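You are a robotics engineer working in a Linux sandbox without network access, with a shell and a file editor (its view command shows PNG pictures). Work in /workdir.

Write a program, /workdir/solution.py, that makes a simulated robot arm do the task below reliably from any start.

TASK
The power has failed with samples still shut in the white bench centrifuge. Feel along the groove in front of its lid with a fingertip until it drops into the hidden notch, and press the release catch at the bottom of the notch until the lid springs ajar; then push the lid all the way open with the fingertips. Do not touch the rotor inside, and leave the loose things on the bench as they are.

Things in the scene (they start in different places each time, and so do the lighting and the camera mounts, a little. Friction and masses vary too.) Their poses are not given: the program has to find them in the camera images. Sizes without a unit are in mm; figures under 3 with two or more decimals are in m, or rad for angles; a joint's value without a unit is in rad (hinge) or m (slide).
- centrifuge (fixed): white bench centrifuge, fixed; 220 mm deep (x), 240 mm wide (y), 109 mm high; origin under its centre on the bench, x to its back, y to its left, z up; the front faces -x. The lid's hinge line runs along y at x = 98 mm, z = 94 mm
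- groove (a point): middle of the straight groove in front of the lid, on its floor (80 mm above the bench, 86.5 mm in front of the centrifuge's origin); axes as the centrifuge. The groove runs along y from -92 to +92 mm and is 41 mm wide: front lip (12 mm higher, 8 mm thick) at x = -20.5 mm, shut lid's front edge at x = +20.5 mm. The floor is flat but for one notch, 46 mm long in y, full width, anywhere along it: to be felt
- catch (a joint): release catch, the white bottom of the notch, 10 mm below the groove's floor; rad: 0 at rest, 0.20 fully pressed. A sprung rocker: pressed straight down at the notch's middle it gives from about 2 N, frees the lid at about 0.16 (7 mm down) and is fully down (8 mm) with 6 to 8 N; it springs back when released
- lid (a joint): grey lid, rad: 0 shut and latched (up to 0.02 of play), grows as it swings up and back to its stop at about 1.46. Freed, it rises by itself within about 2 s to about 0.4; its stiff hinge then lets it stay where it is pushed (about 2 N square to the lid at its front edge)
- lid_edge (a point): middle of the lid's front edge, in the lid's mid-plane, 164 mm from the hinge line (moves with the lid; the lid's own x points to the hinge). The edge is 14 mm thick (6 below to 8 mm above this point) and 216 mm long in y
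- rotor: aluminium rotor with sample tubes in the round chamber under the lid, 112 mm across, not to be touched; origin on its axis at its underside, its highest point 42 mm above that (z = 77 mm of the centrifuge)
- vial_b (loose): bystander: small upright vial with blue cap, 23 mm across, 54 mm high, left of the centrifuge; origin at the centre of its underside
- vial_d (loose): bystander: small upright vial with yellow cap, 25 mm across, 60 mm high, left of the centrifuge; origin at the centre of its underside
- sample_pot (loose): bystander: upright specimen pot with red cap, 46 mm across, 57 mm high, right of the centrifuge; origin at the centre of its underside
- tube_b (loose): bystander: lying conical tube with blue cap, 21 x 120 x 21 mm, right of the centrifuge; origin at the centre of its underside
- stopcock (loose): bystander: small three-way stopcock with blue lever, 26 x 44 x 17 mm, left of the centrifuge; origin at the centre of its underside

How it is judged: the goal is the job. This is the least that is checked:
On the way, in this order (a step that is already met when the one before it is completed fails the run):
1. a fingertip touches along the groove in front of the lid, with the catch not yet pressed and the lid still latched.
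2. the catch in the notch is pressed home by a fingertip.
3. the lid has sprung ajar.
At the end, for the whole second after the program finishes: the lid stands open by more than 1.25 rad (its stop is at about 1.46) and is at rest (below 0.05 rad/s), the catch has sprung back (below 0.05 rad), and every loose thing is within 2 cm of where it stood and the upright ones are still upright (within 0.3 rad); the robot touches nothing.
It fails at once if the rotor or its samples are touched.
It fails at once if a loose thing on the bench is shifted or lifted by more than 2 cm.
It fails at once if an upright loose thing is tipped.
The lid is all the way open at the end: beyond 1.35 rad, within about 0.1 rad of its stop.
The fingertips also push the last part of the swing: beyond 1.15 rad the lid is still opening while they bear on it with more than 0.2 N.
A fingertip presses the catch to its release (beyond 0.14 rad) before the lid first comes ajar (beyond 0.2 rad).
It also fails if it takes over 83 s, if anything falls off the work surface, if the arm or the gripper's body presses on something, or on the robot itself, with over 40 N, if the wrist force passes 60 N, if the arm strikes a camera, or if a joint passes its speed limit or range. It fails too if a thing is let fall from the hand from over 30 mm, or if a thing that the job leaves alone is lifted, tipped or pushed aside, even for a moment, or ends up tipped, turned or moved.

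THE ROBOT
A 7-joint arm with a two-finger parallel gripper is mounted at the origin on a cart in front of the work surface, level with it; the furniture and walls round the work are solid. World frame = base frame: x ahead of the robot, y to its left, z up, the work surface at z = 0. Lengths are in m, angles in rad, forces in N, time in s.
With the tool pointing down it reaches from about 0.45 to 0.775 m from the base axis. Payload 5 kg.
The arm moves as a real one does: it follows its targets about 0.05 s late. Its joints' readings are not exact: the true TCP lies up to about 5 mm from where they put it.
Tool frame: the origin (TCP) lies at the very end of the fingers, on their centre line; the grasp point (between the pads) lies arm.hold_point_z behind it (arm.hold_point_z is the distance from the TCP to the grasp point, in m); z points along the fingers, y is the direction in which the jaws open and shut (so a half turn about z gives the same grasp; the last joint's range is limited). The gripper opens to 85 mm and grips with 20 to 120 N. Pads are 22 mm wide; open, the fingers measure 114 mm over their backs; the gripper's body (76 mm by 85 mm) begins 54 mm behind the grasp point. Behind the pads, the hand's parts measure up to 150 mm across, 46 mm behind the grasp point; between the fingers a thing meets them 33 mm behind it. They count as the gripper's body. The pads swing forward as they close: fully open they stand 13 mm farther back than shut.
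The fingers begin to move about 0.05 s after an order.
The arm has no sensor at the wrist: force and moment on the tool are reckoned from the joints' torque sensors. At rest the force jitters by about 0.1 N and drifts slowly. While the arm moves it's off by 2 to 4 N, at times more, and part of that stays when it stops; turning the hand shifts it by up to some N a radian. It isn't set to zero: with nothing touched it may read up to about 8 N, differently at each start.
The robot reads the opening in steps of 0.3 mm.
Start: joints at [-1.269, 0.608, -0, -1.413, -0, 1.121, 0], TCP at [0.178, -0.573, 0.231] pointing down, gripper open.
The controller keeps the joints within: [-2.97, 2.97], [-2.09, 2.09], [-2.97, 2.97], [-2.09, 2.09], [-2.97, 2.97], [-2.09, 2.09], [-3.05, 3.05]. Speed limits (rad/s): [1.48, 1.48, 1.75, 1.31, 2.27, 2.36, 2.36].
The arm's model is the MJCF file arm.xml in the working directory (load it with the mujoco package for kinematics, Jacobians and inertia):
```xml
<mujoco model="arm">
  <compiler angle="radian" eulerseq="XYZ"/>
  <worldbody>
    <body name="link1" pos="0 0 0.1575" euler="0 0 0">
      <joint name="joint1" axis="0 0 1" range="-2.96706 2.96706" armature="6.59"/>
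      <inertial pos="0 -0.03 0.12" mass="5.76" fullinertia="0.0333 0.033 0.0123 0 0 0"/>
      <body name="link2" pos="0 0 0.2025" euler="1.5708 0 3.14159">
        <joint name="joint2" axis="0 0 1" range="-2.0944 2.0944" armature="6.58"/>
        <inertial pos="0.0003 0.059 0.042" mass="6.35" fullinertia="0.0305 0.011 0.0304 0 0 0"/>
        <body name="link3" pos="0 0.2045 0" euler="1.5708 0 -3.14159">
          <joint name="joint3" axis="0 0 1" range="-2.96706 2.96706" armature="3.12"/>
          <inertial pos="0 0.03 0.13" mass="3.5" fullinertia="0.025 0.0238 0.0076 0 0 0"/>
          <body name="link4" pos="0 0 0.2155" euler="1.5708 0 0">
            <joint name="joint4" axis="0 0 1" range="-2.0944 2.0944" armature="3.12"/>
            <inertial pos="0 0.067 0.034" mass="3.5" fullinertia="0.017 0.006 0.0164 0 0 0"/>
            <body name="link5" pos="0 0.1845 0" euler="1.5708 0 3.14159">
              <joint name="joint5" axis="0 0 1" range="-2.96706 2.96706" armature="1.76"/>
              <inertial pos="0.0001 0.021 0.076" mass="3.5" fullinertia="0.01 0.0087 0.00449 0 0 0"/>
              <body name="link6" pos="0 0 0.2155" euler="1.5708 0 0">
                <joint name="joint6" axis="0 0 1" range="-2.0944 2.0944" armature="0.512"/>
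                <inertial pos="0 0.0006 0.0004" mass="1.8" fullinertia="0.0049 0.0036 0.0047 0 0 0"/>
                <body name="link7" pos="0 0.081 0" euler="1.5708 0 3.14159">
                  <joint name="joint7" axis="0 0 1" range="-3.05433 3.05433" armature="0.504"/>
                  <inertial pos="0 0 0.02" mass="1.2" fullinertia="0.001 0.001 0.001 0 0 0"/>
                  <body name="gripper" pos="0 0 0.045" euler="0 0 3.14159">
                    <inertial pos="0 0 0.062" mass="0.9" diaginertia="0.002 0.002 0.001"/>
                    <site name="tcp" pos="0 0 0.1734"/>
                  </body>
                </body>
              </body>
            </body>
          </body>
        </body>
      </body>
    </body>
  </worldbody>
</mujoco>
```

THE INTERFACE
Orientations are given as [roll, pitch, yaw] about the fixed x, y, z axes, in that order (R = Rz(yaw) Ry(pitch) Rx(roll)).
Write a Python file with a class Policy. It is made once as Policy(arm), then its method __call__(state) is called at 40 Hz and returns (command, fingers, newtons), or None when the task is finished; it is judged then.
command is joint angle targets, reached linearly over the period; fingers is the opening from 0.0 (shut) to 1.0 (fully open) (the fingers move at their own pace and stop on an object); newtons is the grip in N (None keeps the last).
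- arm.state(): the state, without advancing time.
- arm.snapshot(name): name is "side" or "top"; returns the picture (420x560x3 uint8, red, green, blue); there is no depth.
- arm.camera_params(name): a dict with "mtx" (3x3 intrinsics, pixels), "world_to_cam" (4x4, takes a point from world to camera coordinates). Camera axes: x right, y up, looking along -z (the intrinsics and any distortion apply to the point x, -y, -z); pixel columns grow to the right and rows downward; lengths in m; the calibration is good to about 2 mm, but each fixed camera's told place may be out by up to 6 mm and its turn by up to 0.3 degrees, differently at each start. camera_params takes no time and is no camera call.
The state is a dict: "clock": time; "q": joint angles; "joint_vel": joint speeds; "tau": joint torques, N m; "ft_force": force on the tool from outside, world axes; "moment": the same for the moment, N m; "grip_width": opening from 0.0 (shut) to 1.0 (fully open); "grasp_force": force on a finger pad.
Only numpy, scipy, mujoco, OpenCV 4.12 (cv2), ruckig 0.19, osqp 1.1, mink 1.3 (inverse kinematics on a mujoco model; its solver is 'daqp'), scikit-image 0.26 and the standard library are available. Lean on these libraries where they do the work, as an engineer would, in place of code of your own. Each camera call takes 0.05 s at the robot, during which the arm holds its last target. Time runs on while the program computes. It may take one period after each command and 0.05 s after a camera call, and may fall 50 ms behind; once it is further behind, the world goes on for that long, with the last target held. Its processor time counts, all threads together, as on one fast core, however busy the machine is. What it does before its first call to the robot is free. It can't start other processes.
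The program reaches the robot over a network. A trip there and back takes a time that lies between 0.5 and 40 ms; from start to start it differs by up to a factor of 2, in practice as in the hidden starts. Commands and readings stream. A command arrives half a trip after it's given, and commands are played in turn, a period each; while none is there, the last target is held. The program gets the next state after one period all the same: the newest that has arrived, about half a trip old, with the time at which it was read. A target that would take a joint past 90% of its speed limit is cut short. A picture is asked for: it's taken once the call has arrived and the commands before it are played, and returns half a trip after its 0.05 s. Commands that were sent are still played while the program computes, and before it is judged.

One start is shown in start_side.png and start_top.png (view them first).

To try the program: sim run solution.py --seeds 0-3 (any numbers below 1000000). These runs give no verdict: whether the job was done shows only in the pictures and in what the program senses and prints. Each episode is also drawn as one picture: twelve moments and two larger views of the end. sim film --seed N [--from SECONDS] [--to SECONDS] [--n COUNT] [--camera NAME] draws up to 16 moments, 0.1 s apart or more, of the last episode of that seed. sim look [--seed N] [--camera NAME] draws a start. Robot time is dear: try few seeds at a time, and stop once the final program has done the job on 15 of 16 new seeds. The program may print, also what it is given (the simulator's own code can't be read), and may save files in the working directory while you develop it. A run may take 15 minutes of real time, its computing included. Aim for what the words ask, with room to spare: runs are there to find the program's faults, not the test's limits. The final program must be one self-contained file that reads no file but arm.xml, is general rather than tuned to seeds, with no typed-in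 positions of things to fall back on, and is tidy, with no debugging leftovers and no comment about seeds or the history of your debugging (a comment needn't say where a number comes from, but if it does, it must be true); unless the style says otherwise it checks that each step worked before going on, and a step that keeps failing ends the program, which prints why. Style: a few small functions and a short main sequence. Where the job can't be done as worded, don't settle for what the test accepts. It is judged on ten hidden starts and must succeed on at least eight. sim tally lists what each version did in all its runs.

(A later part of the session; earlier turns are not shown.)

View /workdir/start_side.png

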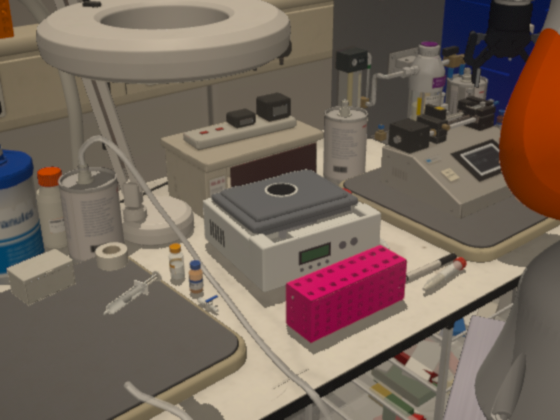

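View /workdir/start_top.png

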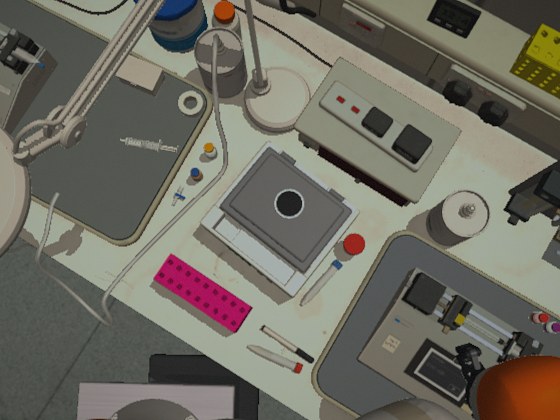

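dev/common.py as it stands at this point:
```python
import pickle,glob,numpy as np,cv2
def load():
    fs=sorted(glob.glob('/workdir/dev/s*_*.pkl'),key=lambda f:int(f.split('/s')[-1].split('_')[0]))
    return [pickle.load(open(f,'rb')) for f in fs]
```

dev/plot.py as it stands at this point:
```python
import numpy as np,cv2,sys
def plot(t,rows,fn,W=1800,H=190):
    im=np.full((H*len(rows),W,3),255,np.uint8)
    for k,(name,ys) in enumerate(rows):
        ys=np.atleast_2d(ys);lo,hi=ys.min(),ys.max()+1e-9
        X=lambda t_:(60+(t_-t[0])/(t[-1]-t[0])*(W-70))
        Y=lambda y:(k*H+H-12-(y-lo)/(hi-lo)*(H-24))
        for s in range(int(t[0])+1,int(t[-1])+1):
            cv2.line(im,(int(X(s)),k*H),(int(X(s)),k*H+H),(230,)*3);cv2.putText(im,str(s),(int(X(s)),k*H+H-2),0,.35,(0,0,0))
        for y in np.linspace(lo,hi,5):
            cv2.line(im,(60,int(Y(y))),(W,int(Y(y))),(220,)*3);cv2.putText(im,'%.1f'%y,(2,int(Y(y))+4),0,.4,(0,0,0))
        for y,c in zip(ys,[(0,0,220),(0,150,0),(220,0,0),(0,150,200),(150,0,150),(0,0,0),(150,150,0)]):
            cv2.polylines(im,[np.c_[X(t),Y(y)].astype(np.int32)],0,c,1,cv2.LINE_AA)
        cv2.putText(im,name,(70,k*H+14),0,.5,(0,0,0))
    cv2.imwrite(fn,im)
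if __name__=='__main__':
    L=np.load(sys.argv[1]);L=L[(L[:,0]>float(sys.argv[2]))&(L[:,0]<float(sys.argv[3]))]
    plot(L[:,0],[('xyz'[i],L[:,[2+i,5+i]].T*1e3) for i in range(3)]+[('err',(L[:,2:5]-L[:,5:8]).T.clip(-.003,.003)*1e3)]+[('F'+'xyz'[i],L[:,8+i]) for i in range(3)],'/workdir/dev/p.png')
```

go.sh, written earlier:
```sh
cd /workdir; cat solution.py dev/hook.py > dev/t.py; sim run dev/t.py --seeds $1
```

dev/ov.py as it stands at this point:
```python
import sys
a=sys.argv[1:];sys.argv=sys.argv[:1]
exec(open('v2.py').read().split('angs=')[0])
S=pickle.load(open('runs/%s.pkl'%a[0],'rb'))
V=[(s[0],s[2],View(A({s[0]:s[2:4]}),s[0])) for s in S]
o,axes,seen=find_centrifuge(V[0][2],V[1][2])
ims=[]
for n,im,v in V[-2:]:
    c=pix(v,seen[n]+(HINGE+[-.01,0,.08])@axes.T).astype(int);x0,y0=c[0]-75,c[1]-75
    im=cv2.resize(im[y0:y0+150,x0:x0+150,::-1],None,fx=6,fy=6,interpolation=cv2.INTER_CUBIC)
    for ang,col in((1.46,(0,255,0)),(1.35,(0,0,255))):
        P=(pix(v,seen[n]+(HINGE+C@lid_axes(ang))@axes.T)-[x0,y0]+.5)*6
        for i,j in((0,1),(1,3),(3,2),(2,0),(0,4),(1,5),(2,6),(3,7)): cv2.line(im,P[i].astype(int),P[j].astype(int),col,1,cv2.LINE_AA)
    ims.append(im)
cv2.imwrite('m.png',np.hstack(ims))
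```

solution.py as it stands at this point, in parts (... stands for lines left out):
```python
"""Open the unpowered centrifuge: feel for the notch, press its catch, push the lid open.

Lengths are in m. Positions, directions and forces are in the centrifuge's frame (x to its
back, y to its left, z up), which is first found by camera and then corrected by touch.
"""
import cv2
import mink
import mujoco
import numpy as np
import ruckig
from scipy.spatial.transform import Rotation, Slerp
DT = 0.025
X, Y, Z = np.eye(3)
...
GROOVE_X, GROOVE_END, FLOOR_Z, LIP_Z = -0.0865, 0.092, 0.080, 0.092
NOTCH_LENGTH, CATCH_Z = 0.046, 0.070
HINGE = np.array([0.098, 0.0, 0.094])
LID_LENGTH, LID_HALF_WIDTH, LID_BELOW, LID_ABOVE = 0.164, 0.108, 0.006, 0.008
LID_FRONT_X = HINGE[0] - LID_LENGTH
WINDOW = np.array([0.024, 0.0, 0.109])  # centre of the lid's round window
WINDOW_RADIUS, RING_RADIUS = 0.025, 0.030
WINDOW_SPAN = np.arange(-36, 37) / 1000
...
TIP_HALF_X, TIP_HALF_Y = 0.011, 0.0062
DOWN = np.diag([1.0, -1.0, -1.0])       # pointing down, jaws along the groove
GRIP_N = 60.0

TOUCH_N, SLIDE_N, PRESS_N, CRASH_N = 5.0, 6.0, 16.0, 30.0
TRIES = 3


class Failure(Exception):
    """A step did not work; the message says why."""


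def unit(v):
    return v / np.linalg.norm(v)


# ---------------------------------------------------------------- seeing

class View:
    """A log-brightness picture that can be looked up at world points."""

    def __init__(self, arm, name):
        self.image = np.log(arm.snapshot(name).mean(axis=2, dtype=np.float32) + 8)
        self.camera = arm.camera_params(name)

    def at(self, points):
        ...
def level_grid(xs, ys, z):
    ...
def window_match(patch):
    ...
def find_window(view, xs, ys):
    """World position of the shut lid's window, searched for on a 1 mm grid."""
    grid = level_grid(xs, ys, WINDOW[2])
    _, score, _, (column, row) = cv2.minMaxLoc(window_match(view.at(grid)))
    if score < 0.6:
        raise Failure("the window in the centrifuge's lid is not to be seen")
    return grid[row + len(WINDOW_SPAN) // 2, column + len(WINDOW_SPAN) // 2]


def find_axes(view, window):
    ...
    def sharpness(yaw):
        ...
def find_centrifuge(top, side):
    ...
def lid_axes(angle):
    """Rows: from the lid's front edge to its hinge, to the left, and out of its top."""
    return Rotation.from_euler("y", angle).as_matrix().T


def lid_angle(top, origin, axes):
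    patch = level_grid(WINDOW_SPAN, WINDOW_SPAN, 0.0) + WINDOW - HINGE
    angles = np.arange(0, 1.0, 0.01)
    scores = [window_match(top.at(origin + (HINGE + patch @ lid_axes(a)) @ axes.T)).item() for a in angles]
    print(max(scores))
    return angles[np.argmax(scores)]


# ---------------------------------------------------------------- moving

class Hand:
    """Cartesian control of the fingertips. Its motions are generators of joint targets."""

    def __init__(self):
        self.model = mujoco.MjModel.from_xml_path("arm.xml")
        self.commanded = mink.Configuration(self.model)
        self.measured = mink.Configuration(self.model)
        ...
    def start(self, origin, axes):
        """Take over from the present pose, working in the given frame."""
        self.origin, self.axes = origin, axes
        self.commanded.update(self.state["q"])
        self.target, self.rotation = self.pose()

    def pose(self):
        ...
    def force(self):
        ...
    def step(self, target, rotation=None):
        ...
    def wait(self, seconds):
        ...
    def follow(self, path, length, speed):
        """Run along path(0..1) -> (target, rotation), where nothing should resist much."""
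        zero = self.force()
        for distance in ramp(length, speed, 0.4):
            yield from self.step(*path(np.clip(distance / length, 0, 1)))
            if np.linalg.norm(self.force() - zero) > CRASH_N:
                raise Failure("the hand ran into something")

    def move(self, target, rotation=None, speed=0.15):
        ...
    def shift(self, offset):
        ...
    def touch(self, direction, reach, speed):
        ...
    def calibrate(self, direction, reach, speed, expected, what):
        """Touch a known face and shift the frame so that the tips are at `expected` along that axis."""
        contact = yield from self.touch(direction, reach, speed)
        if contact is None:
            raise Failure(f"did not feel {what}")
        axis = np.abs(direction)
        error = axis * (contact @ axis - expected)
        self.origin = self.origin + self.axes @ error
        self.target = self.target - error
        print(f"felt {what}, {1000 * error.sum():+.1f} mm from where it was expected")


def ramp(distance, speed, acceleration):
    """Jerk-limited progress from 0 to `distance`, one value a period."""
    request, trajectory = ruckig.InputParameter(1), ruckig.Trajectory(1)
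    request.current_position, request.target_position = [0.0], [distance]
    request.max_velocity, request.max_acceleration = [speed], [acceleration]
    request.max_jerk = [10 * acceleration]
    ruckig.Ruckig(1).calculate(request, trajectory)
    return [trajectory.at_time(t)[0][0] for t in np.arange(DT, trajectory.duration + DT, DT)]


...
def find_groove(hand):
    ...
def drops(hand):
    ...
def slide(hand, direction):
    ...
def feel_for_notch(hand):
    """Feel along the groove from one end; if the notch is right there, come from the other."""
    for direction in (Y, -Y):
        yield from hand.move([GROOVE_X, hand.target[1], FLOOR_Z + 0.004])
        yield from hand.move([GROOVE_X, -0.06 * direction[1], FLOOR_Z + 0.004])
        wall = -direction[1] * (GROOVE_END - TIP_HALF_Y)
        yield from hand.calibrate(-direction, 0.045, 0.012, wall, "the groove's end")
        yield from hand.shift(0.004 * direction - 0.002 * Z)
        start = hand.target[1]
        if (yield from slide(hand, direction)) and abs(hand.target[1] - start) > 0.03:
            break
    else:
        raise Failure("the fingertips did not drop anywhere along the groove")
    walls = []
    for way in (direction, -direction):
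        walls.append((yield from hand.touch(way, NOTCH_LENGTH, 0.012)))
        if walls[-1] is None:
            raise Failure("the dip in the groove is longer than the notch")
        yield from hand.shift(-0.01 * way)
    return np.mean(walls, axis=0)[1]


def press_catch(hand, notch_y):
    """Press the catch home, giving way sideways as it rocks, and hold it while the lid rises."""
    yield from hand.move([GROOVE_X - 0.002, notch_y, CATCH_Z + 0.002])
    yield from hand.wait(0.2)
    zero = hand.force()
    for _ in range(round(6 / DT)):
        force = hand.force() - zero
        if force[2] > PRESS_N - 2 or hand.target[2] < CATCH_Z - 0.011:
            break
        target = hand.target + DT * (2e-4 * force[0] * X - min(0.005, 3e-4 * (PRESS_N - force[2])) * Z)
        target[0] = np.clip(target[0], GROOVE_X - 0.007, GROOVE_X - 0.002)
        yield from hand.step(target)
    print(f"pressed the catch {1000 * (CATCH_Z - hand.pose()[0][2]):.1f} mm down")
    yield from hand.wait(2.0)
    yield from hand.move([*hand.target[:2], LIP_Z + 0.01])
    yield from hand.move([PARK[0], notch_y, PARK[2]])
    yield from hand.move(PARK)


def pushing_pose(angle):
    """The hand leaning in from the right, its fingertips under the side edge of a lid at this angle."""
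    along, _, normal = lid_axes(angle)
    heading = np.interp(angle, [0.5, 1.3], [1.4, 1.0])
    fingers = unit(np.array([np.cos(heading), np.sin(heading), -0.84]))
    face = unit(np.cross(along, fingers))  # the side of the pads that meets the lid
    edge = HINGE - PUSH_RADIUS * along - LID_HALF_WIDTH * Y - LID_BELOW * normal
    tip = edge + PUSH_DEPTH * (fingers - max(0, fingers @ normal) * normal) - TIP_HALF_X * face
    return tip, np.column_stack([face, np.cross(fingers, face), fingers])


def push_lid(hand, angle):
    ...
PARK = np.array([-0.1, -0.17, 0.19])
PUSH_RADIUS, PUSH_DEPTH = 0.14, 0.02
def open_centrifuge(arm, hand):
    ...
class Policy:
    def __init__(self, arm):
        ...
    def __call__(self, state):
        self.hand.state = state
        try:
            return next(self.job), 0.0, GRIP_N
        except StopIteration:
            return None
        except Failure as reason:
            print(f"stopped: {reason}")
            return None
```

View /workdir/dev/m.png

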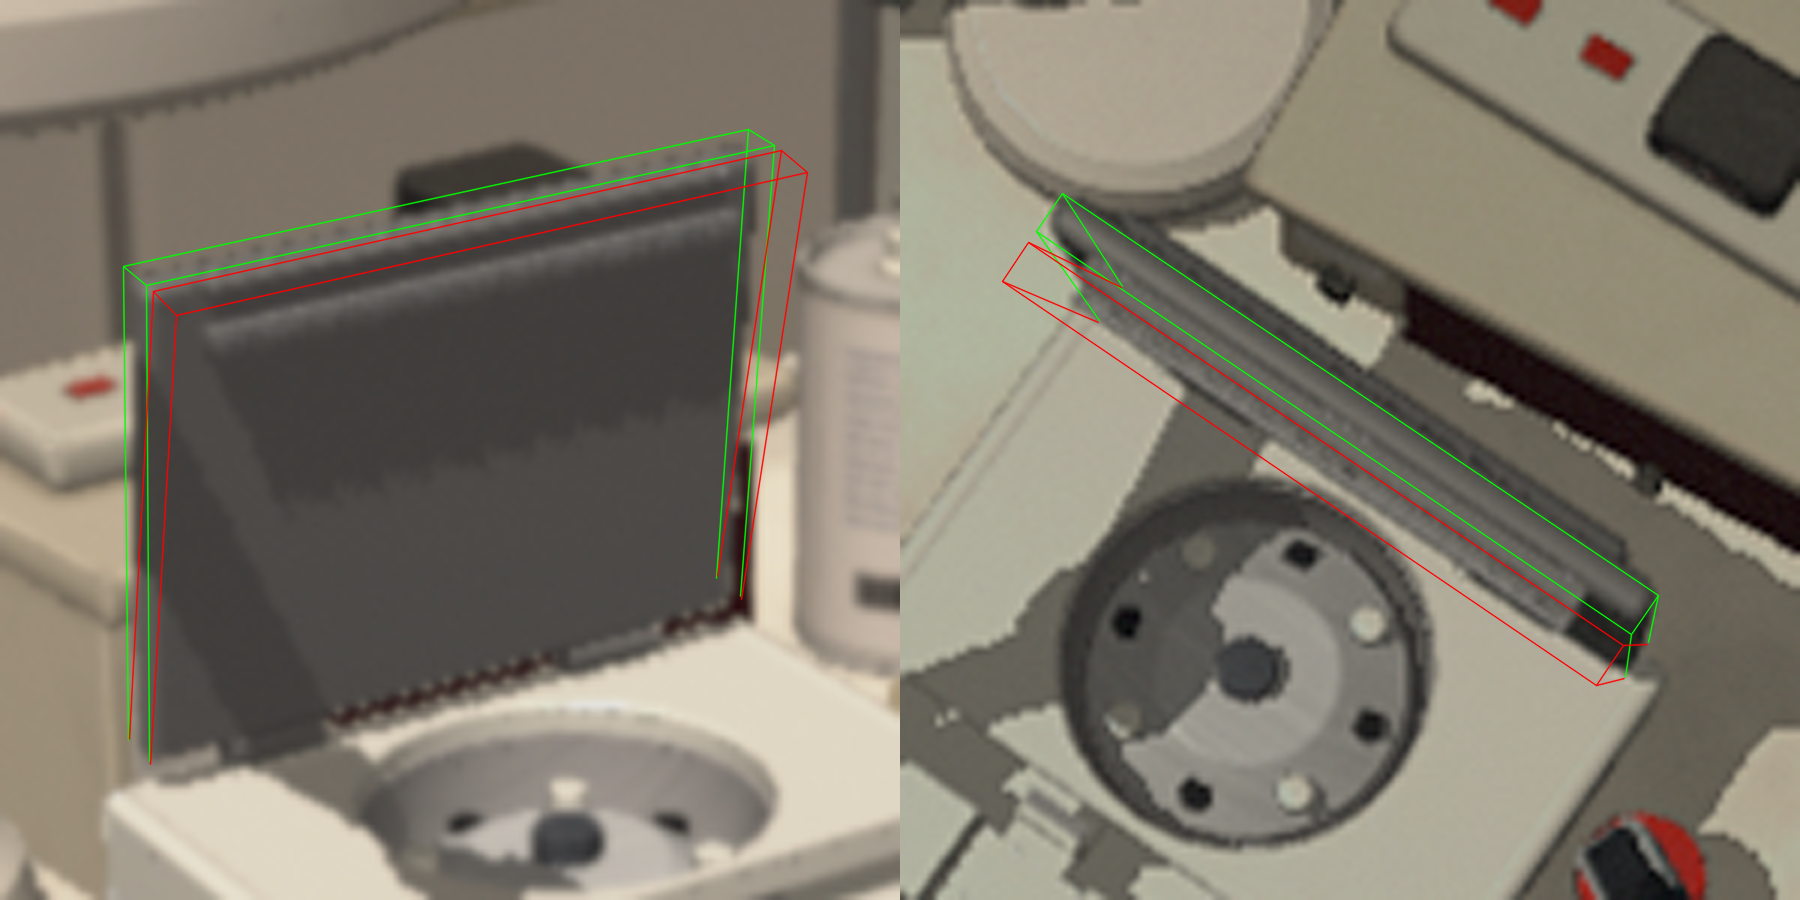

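```bash
cd /workdir; cp solution.py dev/prev.py; cat > solution.py <<'E'
"""Open the unpowered centrifuge: feel for the notch, press its catch, push the lid open.

Lengths are in m. The hand's positions, directions and forces are in the centrifuge's frame
(x to its back, y to its left, z up), which is found by camera and then corrected by touch.
"""
import cv2
import mink
import mujoco
import numpy as np
import ruckig
from scipy.spatial.transform import Rotation, Slerp

DT = 0.025
X, Y, Z = np.eye(3)

# The centrifuge.
GROOVE_X, GROOVE_END, FLOOR_Z, LIP_Z = -0.0865, 0.092, 0.080, 0.092
NOTCH_LENGTH, CATCH_Z = 0.046, 0.070
HINGE = np.array([0.098, 0.0, 0.094])
LID_FRONT_X, LID_HALF_WIDTH, LID_UNDERSIDE = -0.066, 0.108, 0.006
WINDOW = np.array([0.024, 0.0, 0.109])    # centre of the shut lid's round window
WINDOW_RADIUS, RING_RADIUS = 0.025, 0.030  # its dark glass and the white ring round it
WINDOW_SPAN = np.arange(-36, 37) / 1000

# The hand, whose fingers stay shut throughout.
TIP_HALF_X, TIP_HALF_Y = 0.011, 0.0062
DOWN = np.diag([1.0, -1.0, -1.0])          # pointing down, jaws along the groove
PARK = np.array([-0.1, -0.17, 0.19])       # clear of the lid and of the top camera's view of it
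PUSH_RADIUS, PUSH_DEPTH = 0.14, 0.02       # from the hinge; length of finger under the lid
GRIP_N, TOUCH_N, SLIDE_N, PRESS_N, CRASH_N = 60.0, 5.0, 7.0, 16.0, 35.0

MIN_MATCH = 0.6
AJAR, FULLY_OPEN = 0.28, 1.42              # lid angles, rad
TRIES = 3


class Failure(Exception):
    """A step did not work; the message says why."""


def unit(vector):
    return vector / np.linalg.norm(vector)


def lid_axes(angle):
    """Rows: from the lid's front edge to its hinge, to the left, and out of its top."""
    return Rotation.from_euler("y", angle).as_matrix().T


# ---------------------------------------------------------------- seeing

class View:
    """A log-brightness picture that can be looked up at world points."""

    def __init__(self, arm, name):
        self.image = np.log(arm.snapshot(name).mean(axis=2, dtype=np.float32) + 8)
        self.camera = arm.camera_params(name)

    def at(self, points):
        pose = self.camera["world_to_cam"]
        rays = (points @ pose[:3, :3].T + pose[:3, 3]) * [1, -1, -1] @ self.camera["mtx"].T
        pixels = (rays[..., :2] / rays[..., 2:]).astype(np.float32)
        return cv2.remap(self.image, pixels, None, cv2.INTER_LINEAR)


def level_grid(xs, ys, z):
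    return np.stack(np.broadcast_arrays(xs[:, None], ys[None, :], z), axis=-1)


def window_match(patch):
    """How well each place in a 1 mm grid of brightness resembles the lid's ringed window."""
    radius = np.hypot(*np.meshgrid(WINDOW_SPAN, WINDOW_SPAN))
    pattern = np.select([radius < WINDOW_RADIUS, radius < RING_RADIUS], [0, 1], 0.6)
    return cv2.matchTemplate(patch, pattern.astype(np.float32), cv2.TM_CCOEFF_NORMED)


def find_window(view, xs, ys):
    """World position of the shut lid's window."""
    grid = level_grid(xs, ys, WINDOW[2])
    _, score, _, (column, row) = cv2.minMaxLoc(window_match(view.at(grid)))
    if score < MIN_MATCH:
        raise Failure("the window in the centrifuge's lid is not to be seen")
    return grid[row + len(WINDOW_SPAN) // 2, column + len(WINDOW_SPAN) // 2]


def find_axes(view, window):
    """The axes along which the lid's outline is sharpest, with x away from the arm."""
    grid = level_grid(np.arange(-0.1, 0.08, 0.001), np.arange(-0.125, 0.125, 0.001), -0.007)

    def sharpness(yaw):
        lid = view.at(window + grid @ Rotation.from_euler("z", yaw).as_matrix().T)
        return sum(np.square(np.diff(lid.mean(axis))).sum() for axis in (0, 1))

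    yaw = np.arctan2(window[1], window[0])
    for span in (44, 2):
        yaw = max(yaw + np.radians(np.linspace(-span, span, 45)), key=sharpness)
    return Rotation.from_euler("z", yaw).as_matrix()


class Centrifuge:
    """The centrifuge as the cameras see it."""

    def __init__(self, arm):
        self.arm = arm
        top, side = View(arm, "top"), View(arm, "side")
        window = find_window(top, np.arange(0.3, 0.85, 0.001), np.arange(-0.6, 0.6, 0.001))
        self.axes = find_axes(top, window)
        self.origin_from_top = window - self.axes @ WINDOW
        # The side camera is trusted only across its line of sight.
        near = np.arange(-0.08, 0.08, 0.001)
        difference = find_window(side, window[0] + near, window[1] + near) - window
        across = side.camera["world_to_cam"][0, :3] * [1, 1, 0]
        self.origin = self.origin_from_top + across * (across @ difference) / 2

    def lid_angle(self):
        """The lid's angle from its window; None once that has turned out of the top camera's sight."""
        top = View(self.arm, "top")
        patch = level_grid(WINDOW_SPAN, WINDOW_SPAN, 0.0) + WINDOW - HINGE
        angles = np.arange(0, 1.15, 0.01)
        places = (self.origin_from_top + (HINGE + patch @ lid_axes(a)) @ self.axes.T for a in angles)
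        scores = [window_match(top.at(place)).item() for place in places]
        return angles[np.argmax(scores)] if max(scores) > MIN_MATCH else None


# ---------------------------------------------------------------- moving

def ramp(distance, speed, acceleration=0.4):
    """Jerk-limited progress from 0 to `distance`, one value a period."""
    request, trajectory = ruckig.InputParameter(1), ruckig.Trajectory(1)
    request.current_position, request.target_position = [0.0], [distance]
    request.max_velocity, request.max_acceleration = [speed], [acceleration]
    request.max_jerk = [10 * acceleration]
    ruckig.Ruckig(1).calculate(request, trajectory)
    return [trajectory.at_time(t)[0][0] for t in np.arange(DT, trajectory.duration + DT, DT)]


class Hand:
    """Cartesian control of the fingertips. Its motions are generators of joint targets."""

    def __init__(self):
        model = mujoco.MjModel.from_xml_path("arm.xml")
        self.commanded, self.measured = mink.Configuration(model), mink.Configuration(model)
        self.tool = mink.FrameTask("tcp", "site", position_cost=1.0, orientation_cost=0.1)
        self.elbow = mink.PostureTask(model, cost=[0, 0, 1e-3, 0, 0, 0, 0])
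        self.elbow.set_target(np.zeros(7))
        self.limits = [mink.ConfigurationLimit(model, min_distance_from_limits=0.015)]
        self.state = None

    def start(self, origin, axes):
        """Take over from the present pose, working in the given frame."""
        self.origin, self.axes = origin, axes
        self.commanded.update(self.state["q"])
        self.target, self.rotation = self.pose()
        self.free_force = self.force()

    def pose(self):
        self.measured.update(self.state["q"])
        tcp = self.measured.get_transform_frame_to_world("tcp", "site").as_matrix()
        return (tcp[:3, 3] - self.origin) @ self.axes, self.axes.T @ tcp[:3, :3]

    def force(self):
        return self.state["ft_force"] @ self.axes

    def step(self, target, rotation=None):
        if np.linalg.norm(self.force() - self.free_force) > CRASH_N:
            raise Failure("the hand ran into something")
        self.target = np.array(target)
        if rotation is not None:
            self.rotation = rotation
        self.tool.set_target(mink.SE3.from_rotation_and_translation(
            mink.SO3.from_matrix(self.axes @ self.rotation), self.origin + self.axes @ self.target))
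        for _ in range(2):
            velocity = mink.solve_ik(self.commanded, [self.tool, self.elbow], DT, "daqp",
                                     damping=1e-8, limits=self.limits)
            self.commanded.integrate_inplace(velocity, DT)
        yield self.commanded.q

    def wait(self, seconds):
        for _ in range(round(seconds / DT)):
            yield from self.step(self.target)

    def move(self, target, rotation=None, speed=0.15):
        start, travel = self.target, np.array(target) - self.target
        ends = Rotation.from_matrix([self.rotation, self.rotation if rotation is None else rotation])
        length = max(np.linalg.norm(travel), 0.2 * (ends[0].inv() * ends[1]).magnitude(), 1e-4)
        turn = Slerp([0, 1], ends)
        for share in np.clip(np.divide(ramp(length, speed), length), 0, 1):
            yield from self.step(start + share * travel, turn(share).as_matrix())

    def shift(self, offset, speed=0.15):
        yield from self.move(self.target + offset, speed=speed)

    def touch(self, direction, reach, speed):
        """Advance until something resists, and rest against it; return where, or None."""
        yield from self.wait(0.15)
        zero = self.force()
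        for _ in range(round(reach / speed / DT)):
            yield from self.step(self.target + direction * speed * DT)
            if (zero - self.force()) @ direction > TOUCH_N:
                yield from self.wait(0.15)  # a real contact lasts, a blip of the sensors does not
                if (zero - self.force()) @ direction > TOUCH_N:
                    contact = self.pose()[0]
                    yield from self.step(contact)
                    return contact
        return None

    def calibrate(self, direction, reach, speed, expected, what):
        """Touch a known face, and shift the frame to put the tips at `expected` along that axis."""
        contact = yield from self.touch(direction, reach, speed)
        if contact is None:
            raise Failure(f"did not feel {what}")
        axis = np.abs(direction)
        error = axis * (contact @ axis - expected)
        self.origin = self.origin + self.axes @ error
        self.target = self.target - error
        print(f"felt {what}, {1000 * error.sum():+.1f} mm from where it was expected")


# ---------------------------------------------------------------- the job

def find_groove(hand):
    """Correct the frame's height on the rim at the groove's end and its depth on the lid's edge."""
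    rim = np.array([GROOVE_X - 0.011, -GROOVE_END - 0.014, LIP_Z])
    yield from hand.shift(0.03 * Z)
    yield from hand.move(rim + 0.15 * Z, DOWN, speed=0.25)
    yield from hand.move(rim + 0.009 * Z)
    yield from hand.calibrate(-Z, 0.018, 0.004, LIP_Z, "the groove's rim")
    yield from hand.shift(0.004 * Z)
    yield from hand.shift(0.045 * Y)
    yield from hand.calibrate(X, 0.04, 0.01, LID_FRONT_X - TIP_HALF_X, "the lid's front edge")
    yield from hand.move([GROOVE_X, *hand.target[1:]])


def slide_until_drop(hand, direction):
    """Slide along the floor, pressing lightly, and probe down wherever it gives way."""
    last = GROOVE_END - NOTCH_LENGTH / 2
    while hand.target @ direction < last:
        yield from hand.wait(0.15)
        zero = hand.force()
        floor = yield from hand.touch(-Z, hand.target[2] - FLOOR_Z + 0.0045, 0.003)
        if floor is None:
            return True
        yield from hand.shift(-0.0001 * Z)
        yield from hand.wait(0.1)
        while hand.target @ direction < last:
            pressure = (hand.force() - zero)[2]
            yield from hand.step(hand.target + DT * (0.015 * direction + 1e-4 * (pressure - SLIDE_N) * Z))
            if pressure < SLIDE_N / 2 or hand.target[2] < floor[2] - 0.0006:
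                break
        yield from hand.shift(0.001 * Z)
    return False


def notch_middle(hand, direction):
    """With the fingertips in the notch, feel both its ends and return the y between them."""
    ends = []
    for way in (direction, -direction):
        end = yield from hand.touch(way, NOTCH_LENGTH, 0.012)
        if end is None:
            raise Failure("the dip in the groove is longer than the notch")
        ends.append(end[1])
        yield from hand.shift(-0.015 * way)
    print(f"felt the notch at y = {1000 * np.mean(ends):+.0f} mm")
    return np.mean(ends)


def feel_for_notch(hand):
    """Feel along the groove from one end; a drop with hardly any floor before it is felt again from the other."""
    for direction in (Y, -Y):
        yield from hand.move([GROOVE_X, hand.target[1], FLOOR_Z + 0.004])
        yield from hand.move([GROOVE_X, -0.065 * direction[1], FLOOR_Z + 0.004])
        wall = -direction[1] * (GROOVE_END - TIP_HALF_Y)
        yield from hand.calibrate(-direction, 0.042, 0.012, wall, "the groove's end")
        yield from hand.shift(0.004 * direction - 0.002 * Z)
        if (yield from slide_until_drop(hand, direction)) and abs(hand.target[1] - wall) > 0.035:
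            return (yield from notch_middle(hand, direction))
    raise Failure("the fingertips did not drop anywhere along the groove")


def press_catch(hand, notch_y):
    """Press the catch home, giving way as it rocks, and hold it while the lid rises."""
    x = GROOVE_X - 0.002  # keeps the knuckles out of the rising lid's way
    yield from hand.move([x, notch_y, hand.target[2]])
    yield from hand.move([x, notch_y, CATCH_Z + 0.002])
    yield from hand.wait(0.2)
    zero = hand.force()
    for _ in range(round(6 / DT)):
        force = hand.force() - zero
        if force[2] > PRESS_N - 2 or hand.target[2] < CATCH_Z - 0.011:
            break
        target = hand.target + DT * (2e-4 * force[0] * X - min(0.005, 3e-4 * (PRESS_N - force[2])) * Z)
        target[0] = np.clip(target[0], x - 0.005, x)
        yield from hand.step(target)
    print(f"pressed the catch {1000 * (CATCH_Z - hand.pose()[0][2]):.1f} mm down")
    yield from hand.wait(2.0)
    yield from hand.move([*hand.target[:2], LIP_Z + 0.01])
    yield from hand.move([PARK[0], notch_y, PARK[2]])
    yield from hand.move(PARK)


def release_lid(hand, centrifuge, notch_y):
    """Press the catch until the lid is seen ajar; return its angle."""
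    for _ in range(TRIES):
        yield from press_catch(hand, notch_y)
        angle = centrifuge.lid_angle()
        if angle is None:
            raise Failure("the lid's window is not to be seen after pressing the catch")
        if angle > AJAR:
            print(f"the lid is ajar at {angle:.2f} rad")
            return angle
    raise Failure("the lid does not spring ajar")


def pushing_pose(angle):
    """The hand leaning in from the right, its fingertips under the side edge of a lid at this angle.

    The elbow cannot fold far enough to lean in from the front. The hand flattens as the lid
    rises, so that the very tips bear on its underside for the last part of the swing.
    """
    along, _, normal = lid_axes(angle)
    heading = np.interp(angle, [0.45, 1.05], [1.4, 1.15])
    slope = np.interp(angle, [0.45, 1.05], [0.84, 0.38])
    fingers = unit(np.array([np.cos(heading), np.sin(heading), -slope]))
    face = unit(np.cross(along, fingers))  # the side of the pads that meets the lid
    edge = HINGE - PUSH_RADIUS * along - LID_HALF_WIDTH * Y - LID_UNDERSIDE * normal
    tip = edge + PUSH_DEPTH * (fingers - max(0, fingers @ normal) * normal) - TIP_HALF_X * face
    return tip, np.column_stack([-face, np.cross(face, fingers), fingers])


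def push_lid(hand, angle):
    """Carry the lid up its arc and push on until it resists; return the angle felt there, or None."""
    first, last = max(angle - 0.08, AJAR - 0.02), 1.3
    tip, rotation = pushing_pose(first)
    yield from hand.move(tip - 0.05 * rotation[:, 2], rotation)
    yield from hand.move(tip, speed=0.05)
    for turned in ramp(last - first, 0.2, 1.0):
        yield from hand.step(*pushing_pose(first + turned))
    start, normal = hand.target, lid_axes(FULLY_OPEN)[2]
    stop = yield from hand.touch(normal, 0.04, 0.008)
    yield from hand.shift(-0.025 * normal, speed=0.04)
    yield from hand.shift(-0.08 * hand.rotation[:, 2])
    return None if stop is None else last + (stop - start) @ normal / PUSH_RADIUS


def open_lid(hand, centrifuge, angle):
    """Push until the lid's stop has been felt and the lid is seen not to have sunk back."""
    for _ in range(TRIES):
        felt = yield from push_lid(hand, angle)
        seen = centrifuge.lid_angle()
        if seen is None and felt is not None and felt > FULLY_OPEN:
            print(f"the lid is open; felt its stop at {felt:.2f} rad")
            return
        angle = 1.15 if seen is None else seen
    raise Failure("the lid does not stay open against its stop")


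def open_centrifuge(arm, hand):
    try:
        centrifuge = Centrifuge(arm)
        hand.start(centrifuge.origin, centrifuge.axes)
        yield from find_groove(hand)
        notch_y = yield from feel_for_notch(hand)
        angle = yield from release_lid(hand, centrifuge, notch_y)
        yield from open_lid(hand, centrifuge, angle)
        yield from hand.wait(0.5)
    except Failure as reason:
        print(f"stopped: {reason}")
        yield hand.state["q"]  # ease off whatever the hand is pressing on


class Policy:
    def __init__(self, arm):
        self.hand = Hand()
        self.job = open_centrifuge(arm, self.hand)

    def __call__(self, state):
        self.hand.state = state
        joints = next(self.job, None)
        return None if joints is None else (joints, 0.0, GRIP_N)
E
cd dev; cat > v3.py <<'E'
import sys;sys.path.insert(0,'..')
from common import *
import solution as s
from solution import *
class A:
    def __init__(s,d):s.d=d
    def snapshot(s,n):return s.d[n][0]
    def camera_params(s,n):return s.d[n][1]
for d in load(): print(Centrifuge(A(d)).lid_angle(),end=' ')
for i in '01':
    S=pickle.load(open('runs/%s.pkl'%i,'rb'));c=Centrifuge(A({x[0]:x[2:4] for x in S[:2]}))
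    for x in S[2:]:
        if x[0]=='top':
            c.arm=A({'top':x[2:4]});r=[]
            for m in(.6,.5,.4,.3): s.MIN_MATCH=m;r.append(c.lid_angle())
            print(i,x[1],r)
    s.MIN_MATCH=.6
for r,pa,yaw in[(.535,-29,-41),(.535,-25,-24),(.58,-25,-41),(.58,-31,-24),(.53,-24,-42)]:
    h=Hand();h.state=dict(q=np.array([-1.269,0.608,0,-1.413,0,1.121,0]),ft_force=np.zeros(3))
    h.start(r*np.array([np.cos(np.radians(pa)),np.sin(np.radians(pa)),0]),Rotation.from_euler('z',yaw,degrees=True).as_matrix())
    list(h.move(PARK,DOWN));Q=[];E=[];W=[]
    for q in push_lid(h,.4):
        h.state['q']=q;Q.append(q);p,R=h.pose();E.append(np.linalg.norm(p-h.target));W.append(p-.3*R[:,2])
    Q=np.array(Q);print(Q.min(0).round(2),Q.max(0).round(2),round(max(E)*1e3,1),(abs(np.diff(Q,axis=0)).max(0)/DT).round(1),np.array(W)[:,2].min().round(3))
E
python v3.py | sed 's/np.float64//g'
```

```text
0.01 0.0 0.0 0.02 0.0 0.01 0.0 0.0 0.0 0.0 0.0 0.01 0 35.825 [(0.43), (0.43), (0.43), (0.43)]
0 39.65 [(0.42), (0.42), (0.42), (0.42)]
1 39.875 [(0.42), (0.42), (0.42), (0.42)]
1 51.8583 [None, None, None, (0.88)]
1 54.8417 [None, None, None, (0.89)]
Traceback (most recent call last):
  File "/workdir/dev/v3.py", line 19, in <module>
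    h=Hand();h.state=dict(q=np.array([-1.269,0.608,0,-1.413,0,1.121,0]),ft_force=np.zeros(3))
  File "/workdir/dev/../solution.py", line 141, in __init__
    model = mujoco.MjModel.from_xml_path("arm.xml")
ValueError: ParseXML: Error opening file 'arm.xml'
```

```bash
cd /workdir/dev; cp ../arm.xml .; python v3.py | tail -5; bash go.sh 0-0; python plot.py runs/2.npy 25 99
```

View /workdir/dev/p.png

```text
[-1.31  0.32 -0.   -1.99  0.    0.83 -0.14] [-0.85  0.82  0.   -1.68  1.33  1.39  1.97] 0.0 [0.3 0.2 0.  0.3 0.4 0.3 0.4] 0.304
[-1.17  0.4  -0.   -1.87  0.    0.87 -0.39] [-0.81  0.93  0.   -1.43  1.18  1.55  2.07] 0.0 [0.2 0.2 0.  0.3 0.3 0.4 0.5] 0.304
[-1.2   0.38 -0.   -1.9   0.    0.86 -0.02] [-0.74  0.84  0.   -1.63  1.42  1.33  2.01] 0.0 [0.3 0.2 0.  0.2 0.4 0.3 0.3] 0.304
[-1.19  0.52 -0.   -1.68  0.    0.94 -0.47] [-0.89  1.06  0.   -1.15  1.15  1.64  2.19] 0.0 [0.2 0.3 0.  0.4 0.3 0.4 0.5] 0.304
[-1.26  0.27 -0.   -2.05  0.    0.81 -0.02] [-0.75  0.76  0.   -1.8   1.42  1.33  1.91] 0.0 [0.3 0.2 0.  0.2 0.4 0.3 0.3] 0.304
seed 0: ran (58.29 s, 0.4 s of it while the program computed)
  peaks (forces smoothed over 0.04 s; joint_speed as a share of its limit): {'wrist_N': 17.54, 'joint_speed': 0.36}
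  printed:
    felt the groove's rim, -2.2 mm from where it was expected
    felt the lid's front edge, -2.5 mm from where it was expected
    felt the groove's end, +1.7 mm from where it was expected
    felt the notch at y = +60 mm
    pressed the catch 8.0 mm down
    the lid is ajar at 0.43 rad
    the lid is open; felt its stop at 1.45 rad
    log 2 q4 -1.975
seed 0 drawn, picture: /workdir/pics/film_16_0.png
1 run
```

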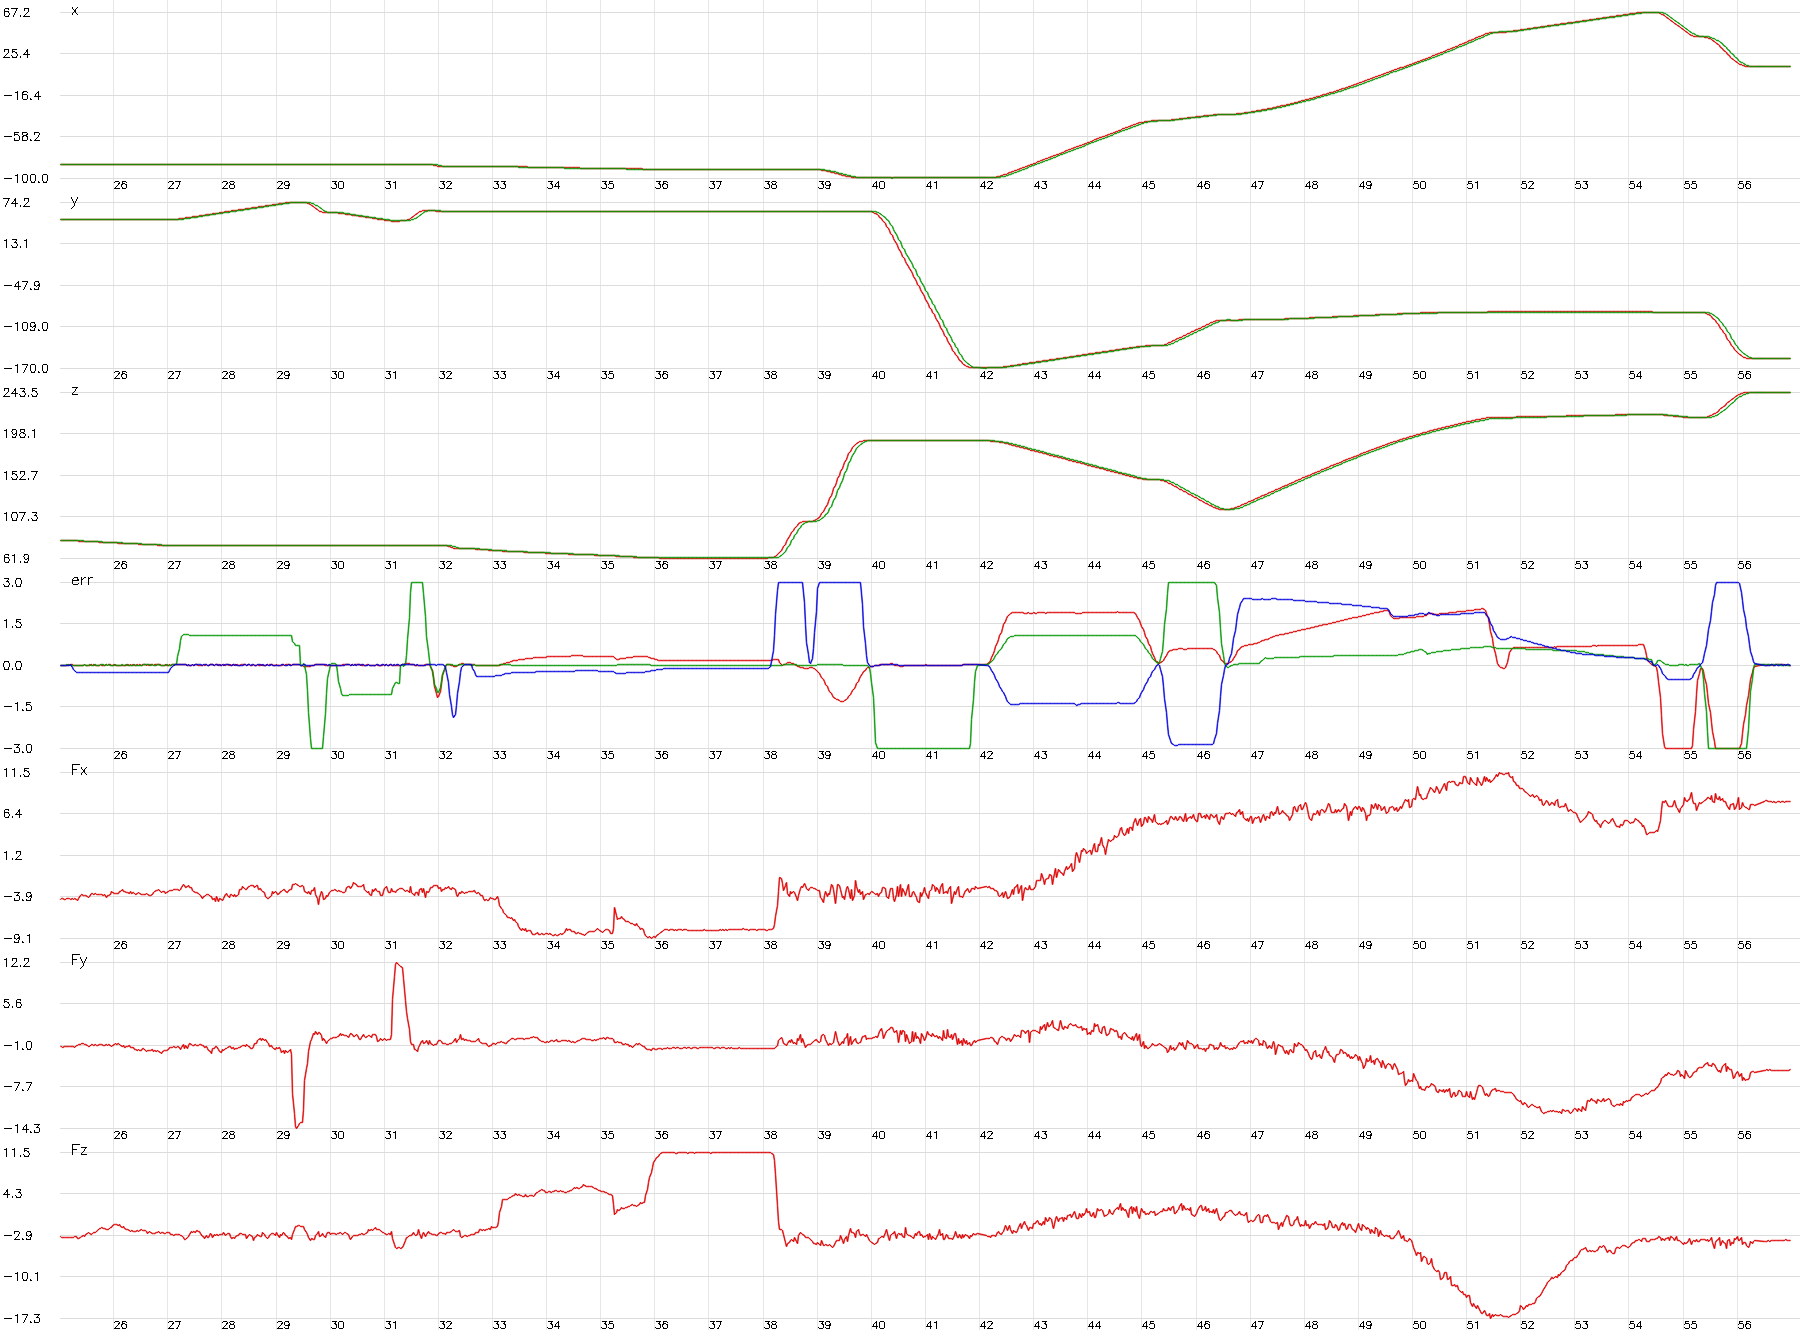

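```bash
cd /workdir; python - <<'E'
s=open('solution.py').read()
s=s.replace('''PUSH_RADIUS, PUSH_DEPTH = 0.14, 0.02       # from the hinge; length of finger under the lid
''','''PUSH_RADIUS = 0.124                        # from the hinge: behind the latch bar under the lid's front
PUSH_DEPTH = 0.02                          # length of finger under the lid
''').replace("AJAR, FULLY_OPEN = 0.28, 1.42","AJAR, FULLY_OPEN = 0.31, 1.42")
open('solution.py','w').write(s)
E
cd dev; bash go.sh 0-0; python plot.py runs/3.npy 40 99; sim film --seed 0 --from 45 --to 56 --n 12 --camera side
```

View /workdir/dev/p.png

```text
seed 0: ran (58.73 s, 0.39 s of it while the program computed)
  peaks (forces smoothed over 0.04 s; joint_speed as a share of its limit): {'wrist_N': 17.54, 'joint_speed': 0.36}
  printed:
    felt the groove's rim, -2.2 mm from where it was expected
    felt the lid's front edge, -2.5 mm from where it was expected
    felt the groove's end, +1.7 mm from where it was expected
    felt the notch at y = +60 mm
    pressed the catch 8.0 mm down
    the lid is ajar at 0.43 rad
    the lid is open; felt its stop at 1.49 rad
    log 3 q4 -1.975
seed 0 drawn, picture: /workdir/pics/film_17_0.png
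1 run
picture: /workdir/dev/pics/part_0_0.png
```

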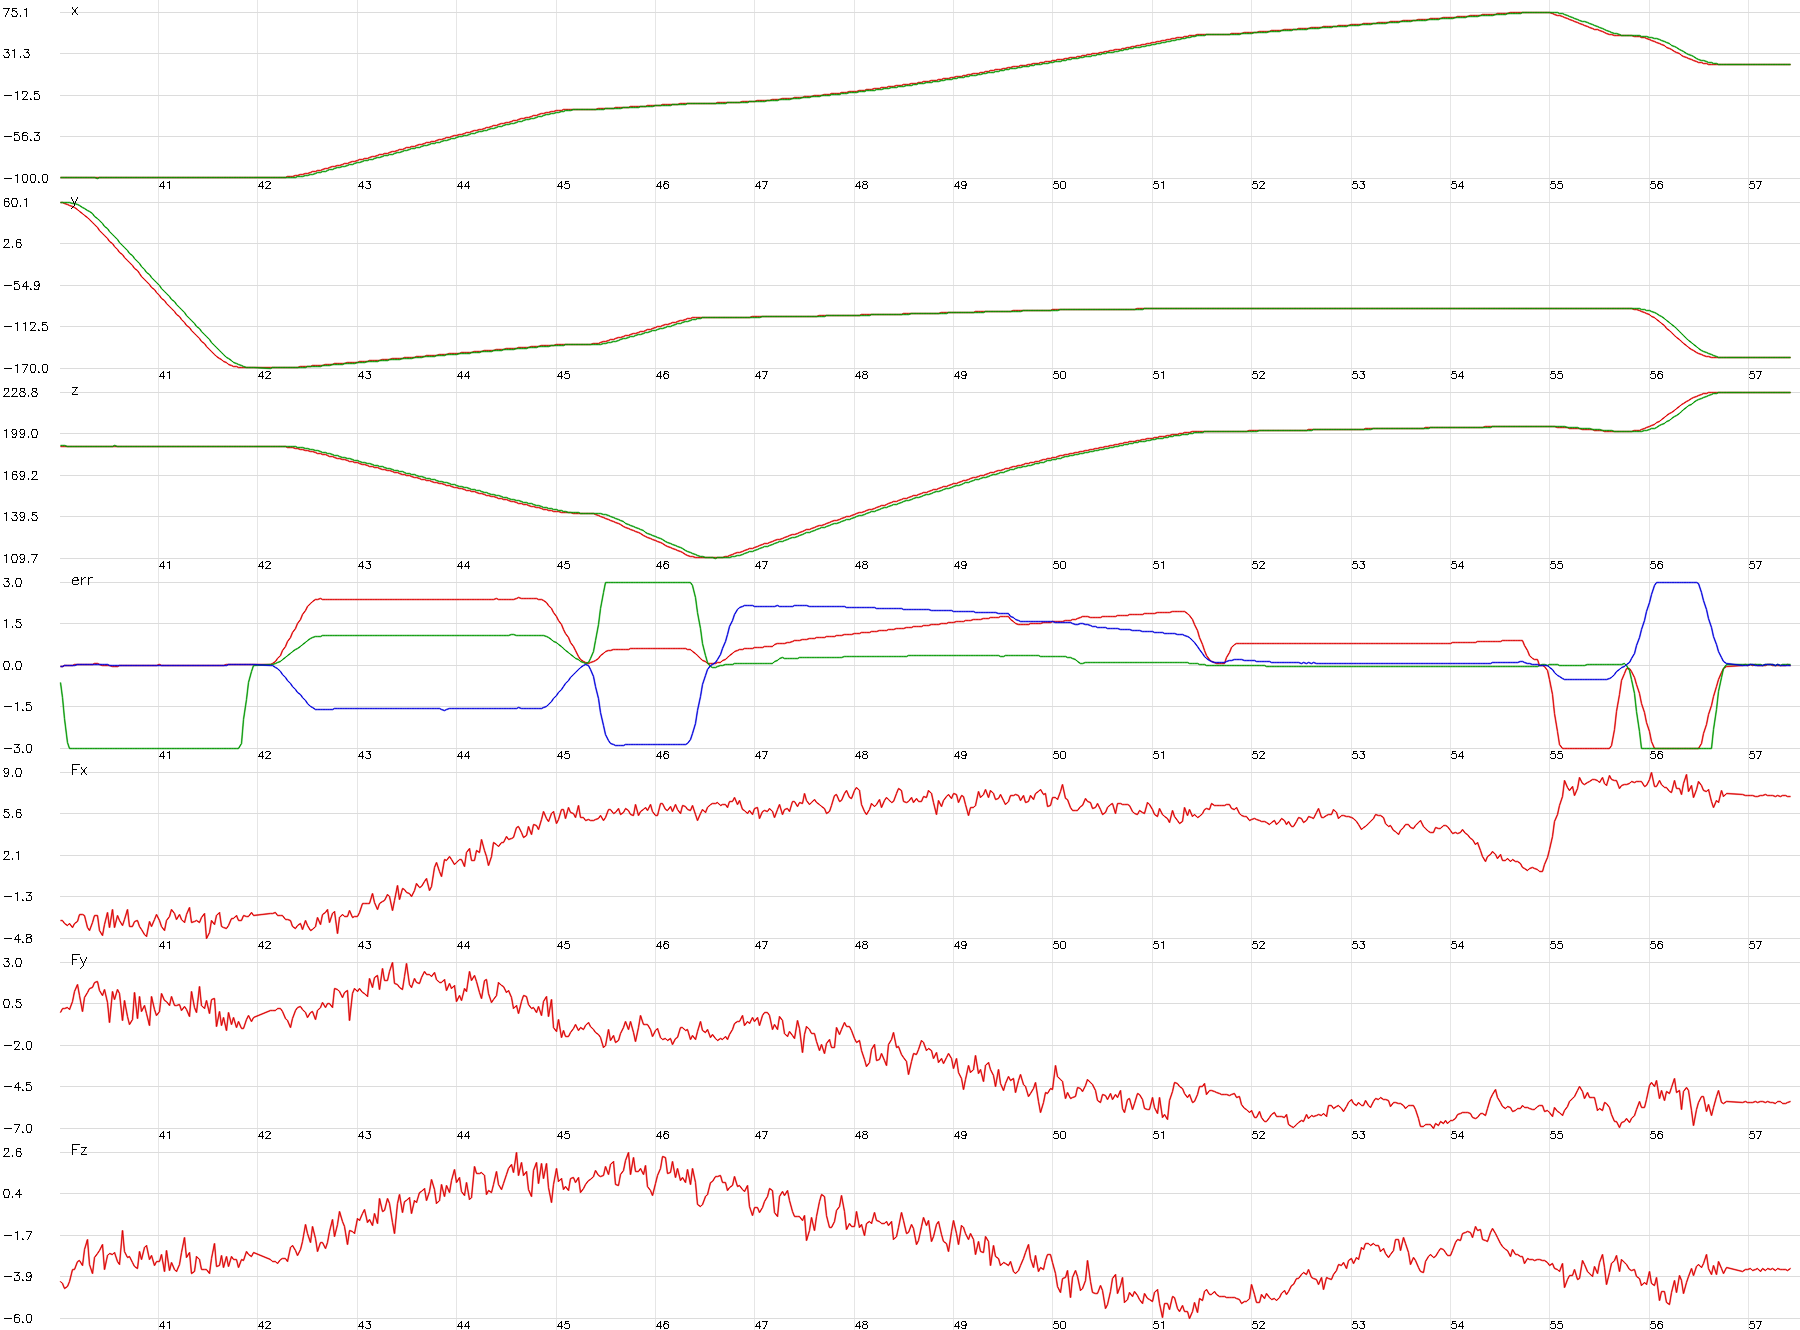

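View /workdir/dev/pics/part_0_0.png

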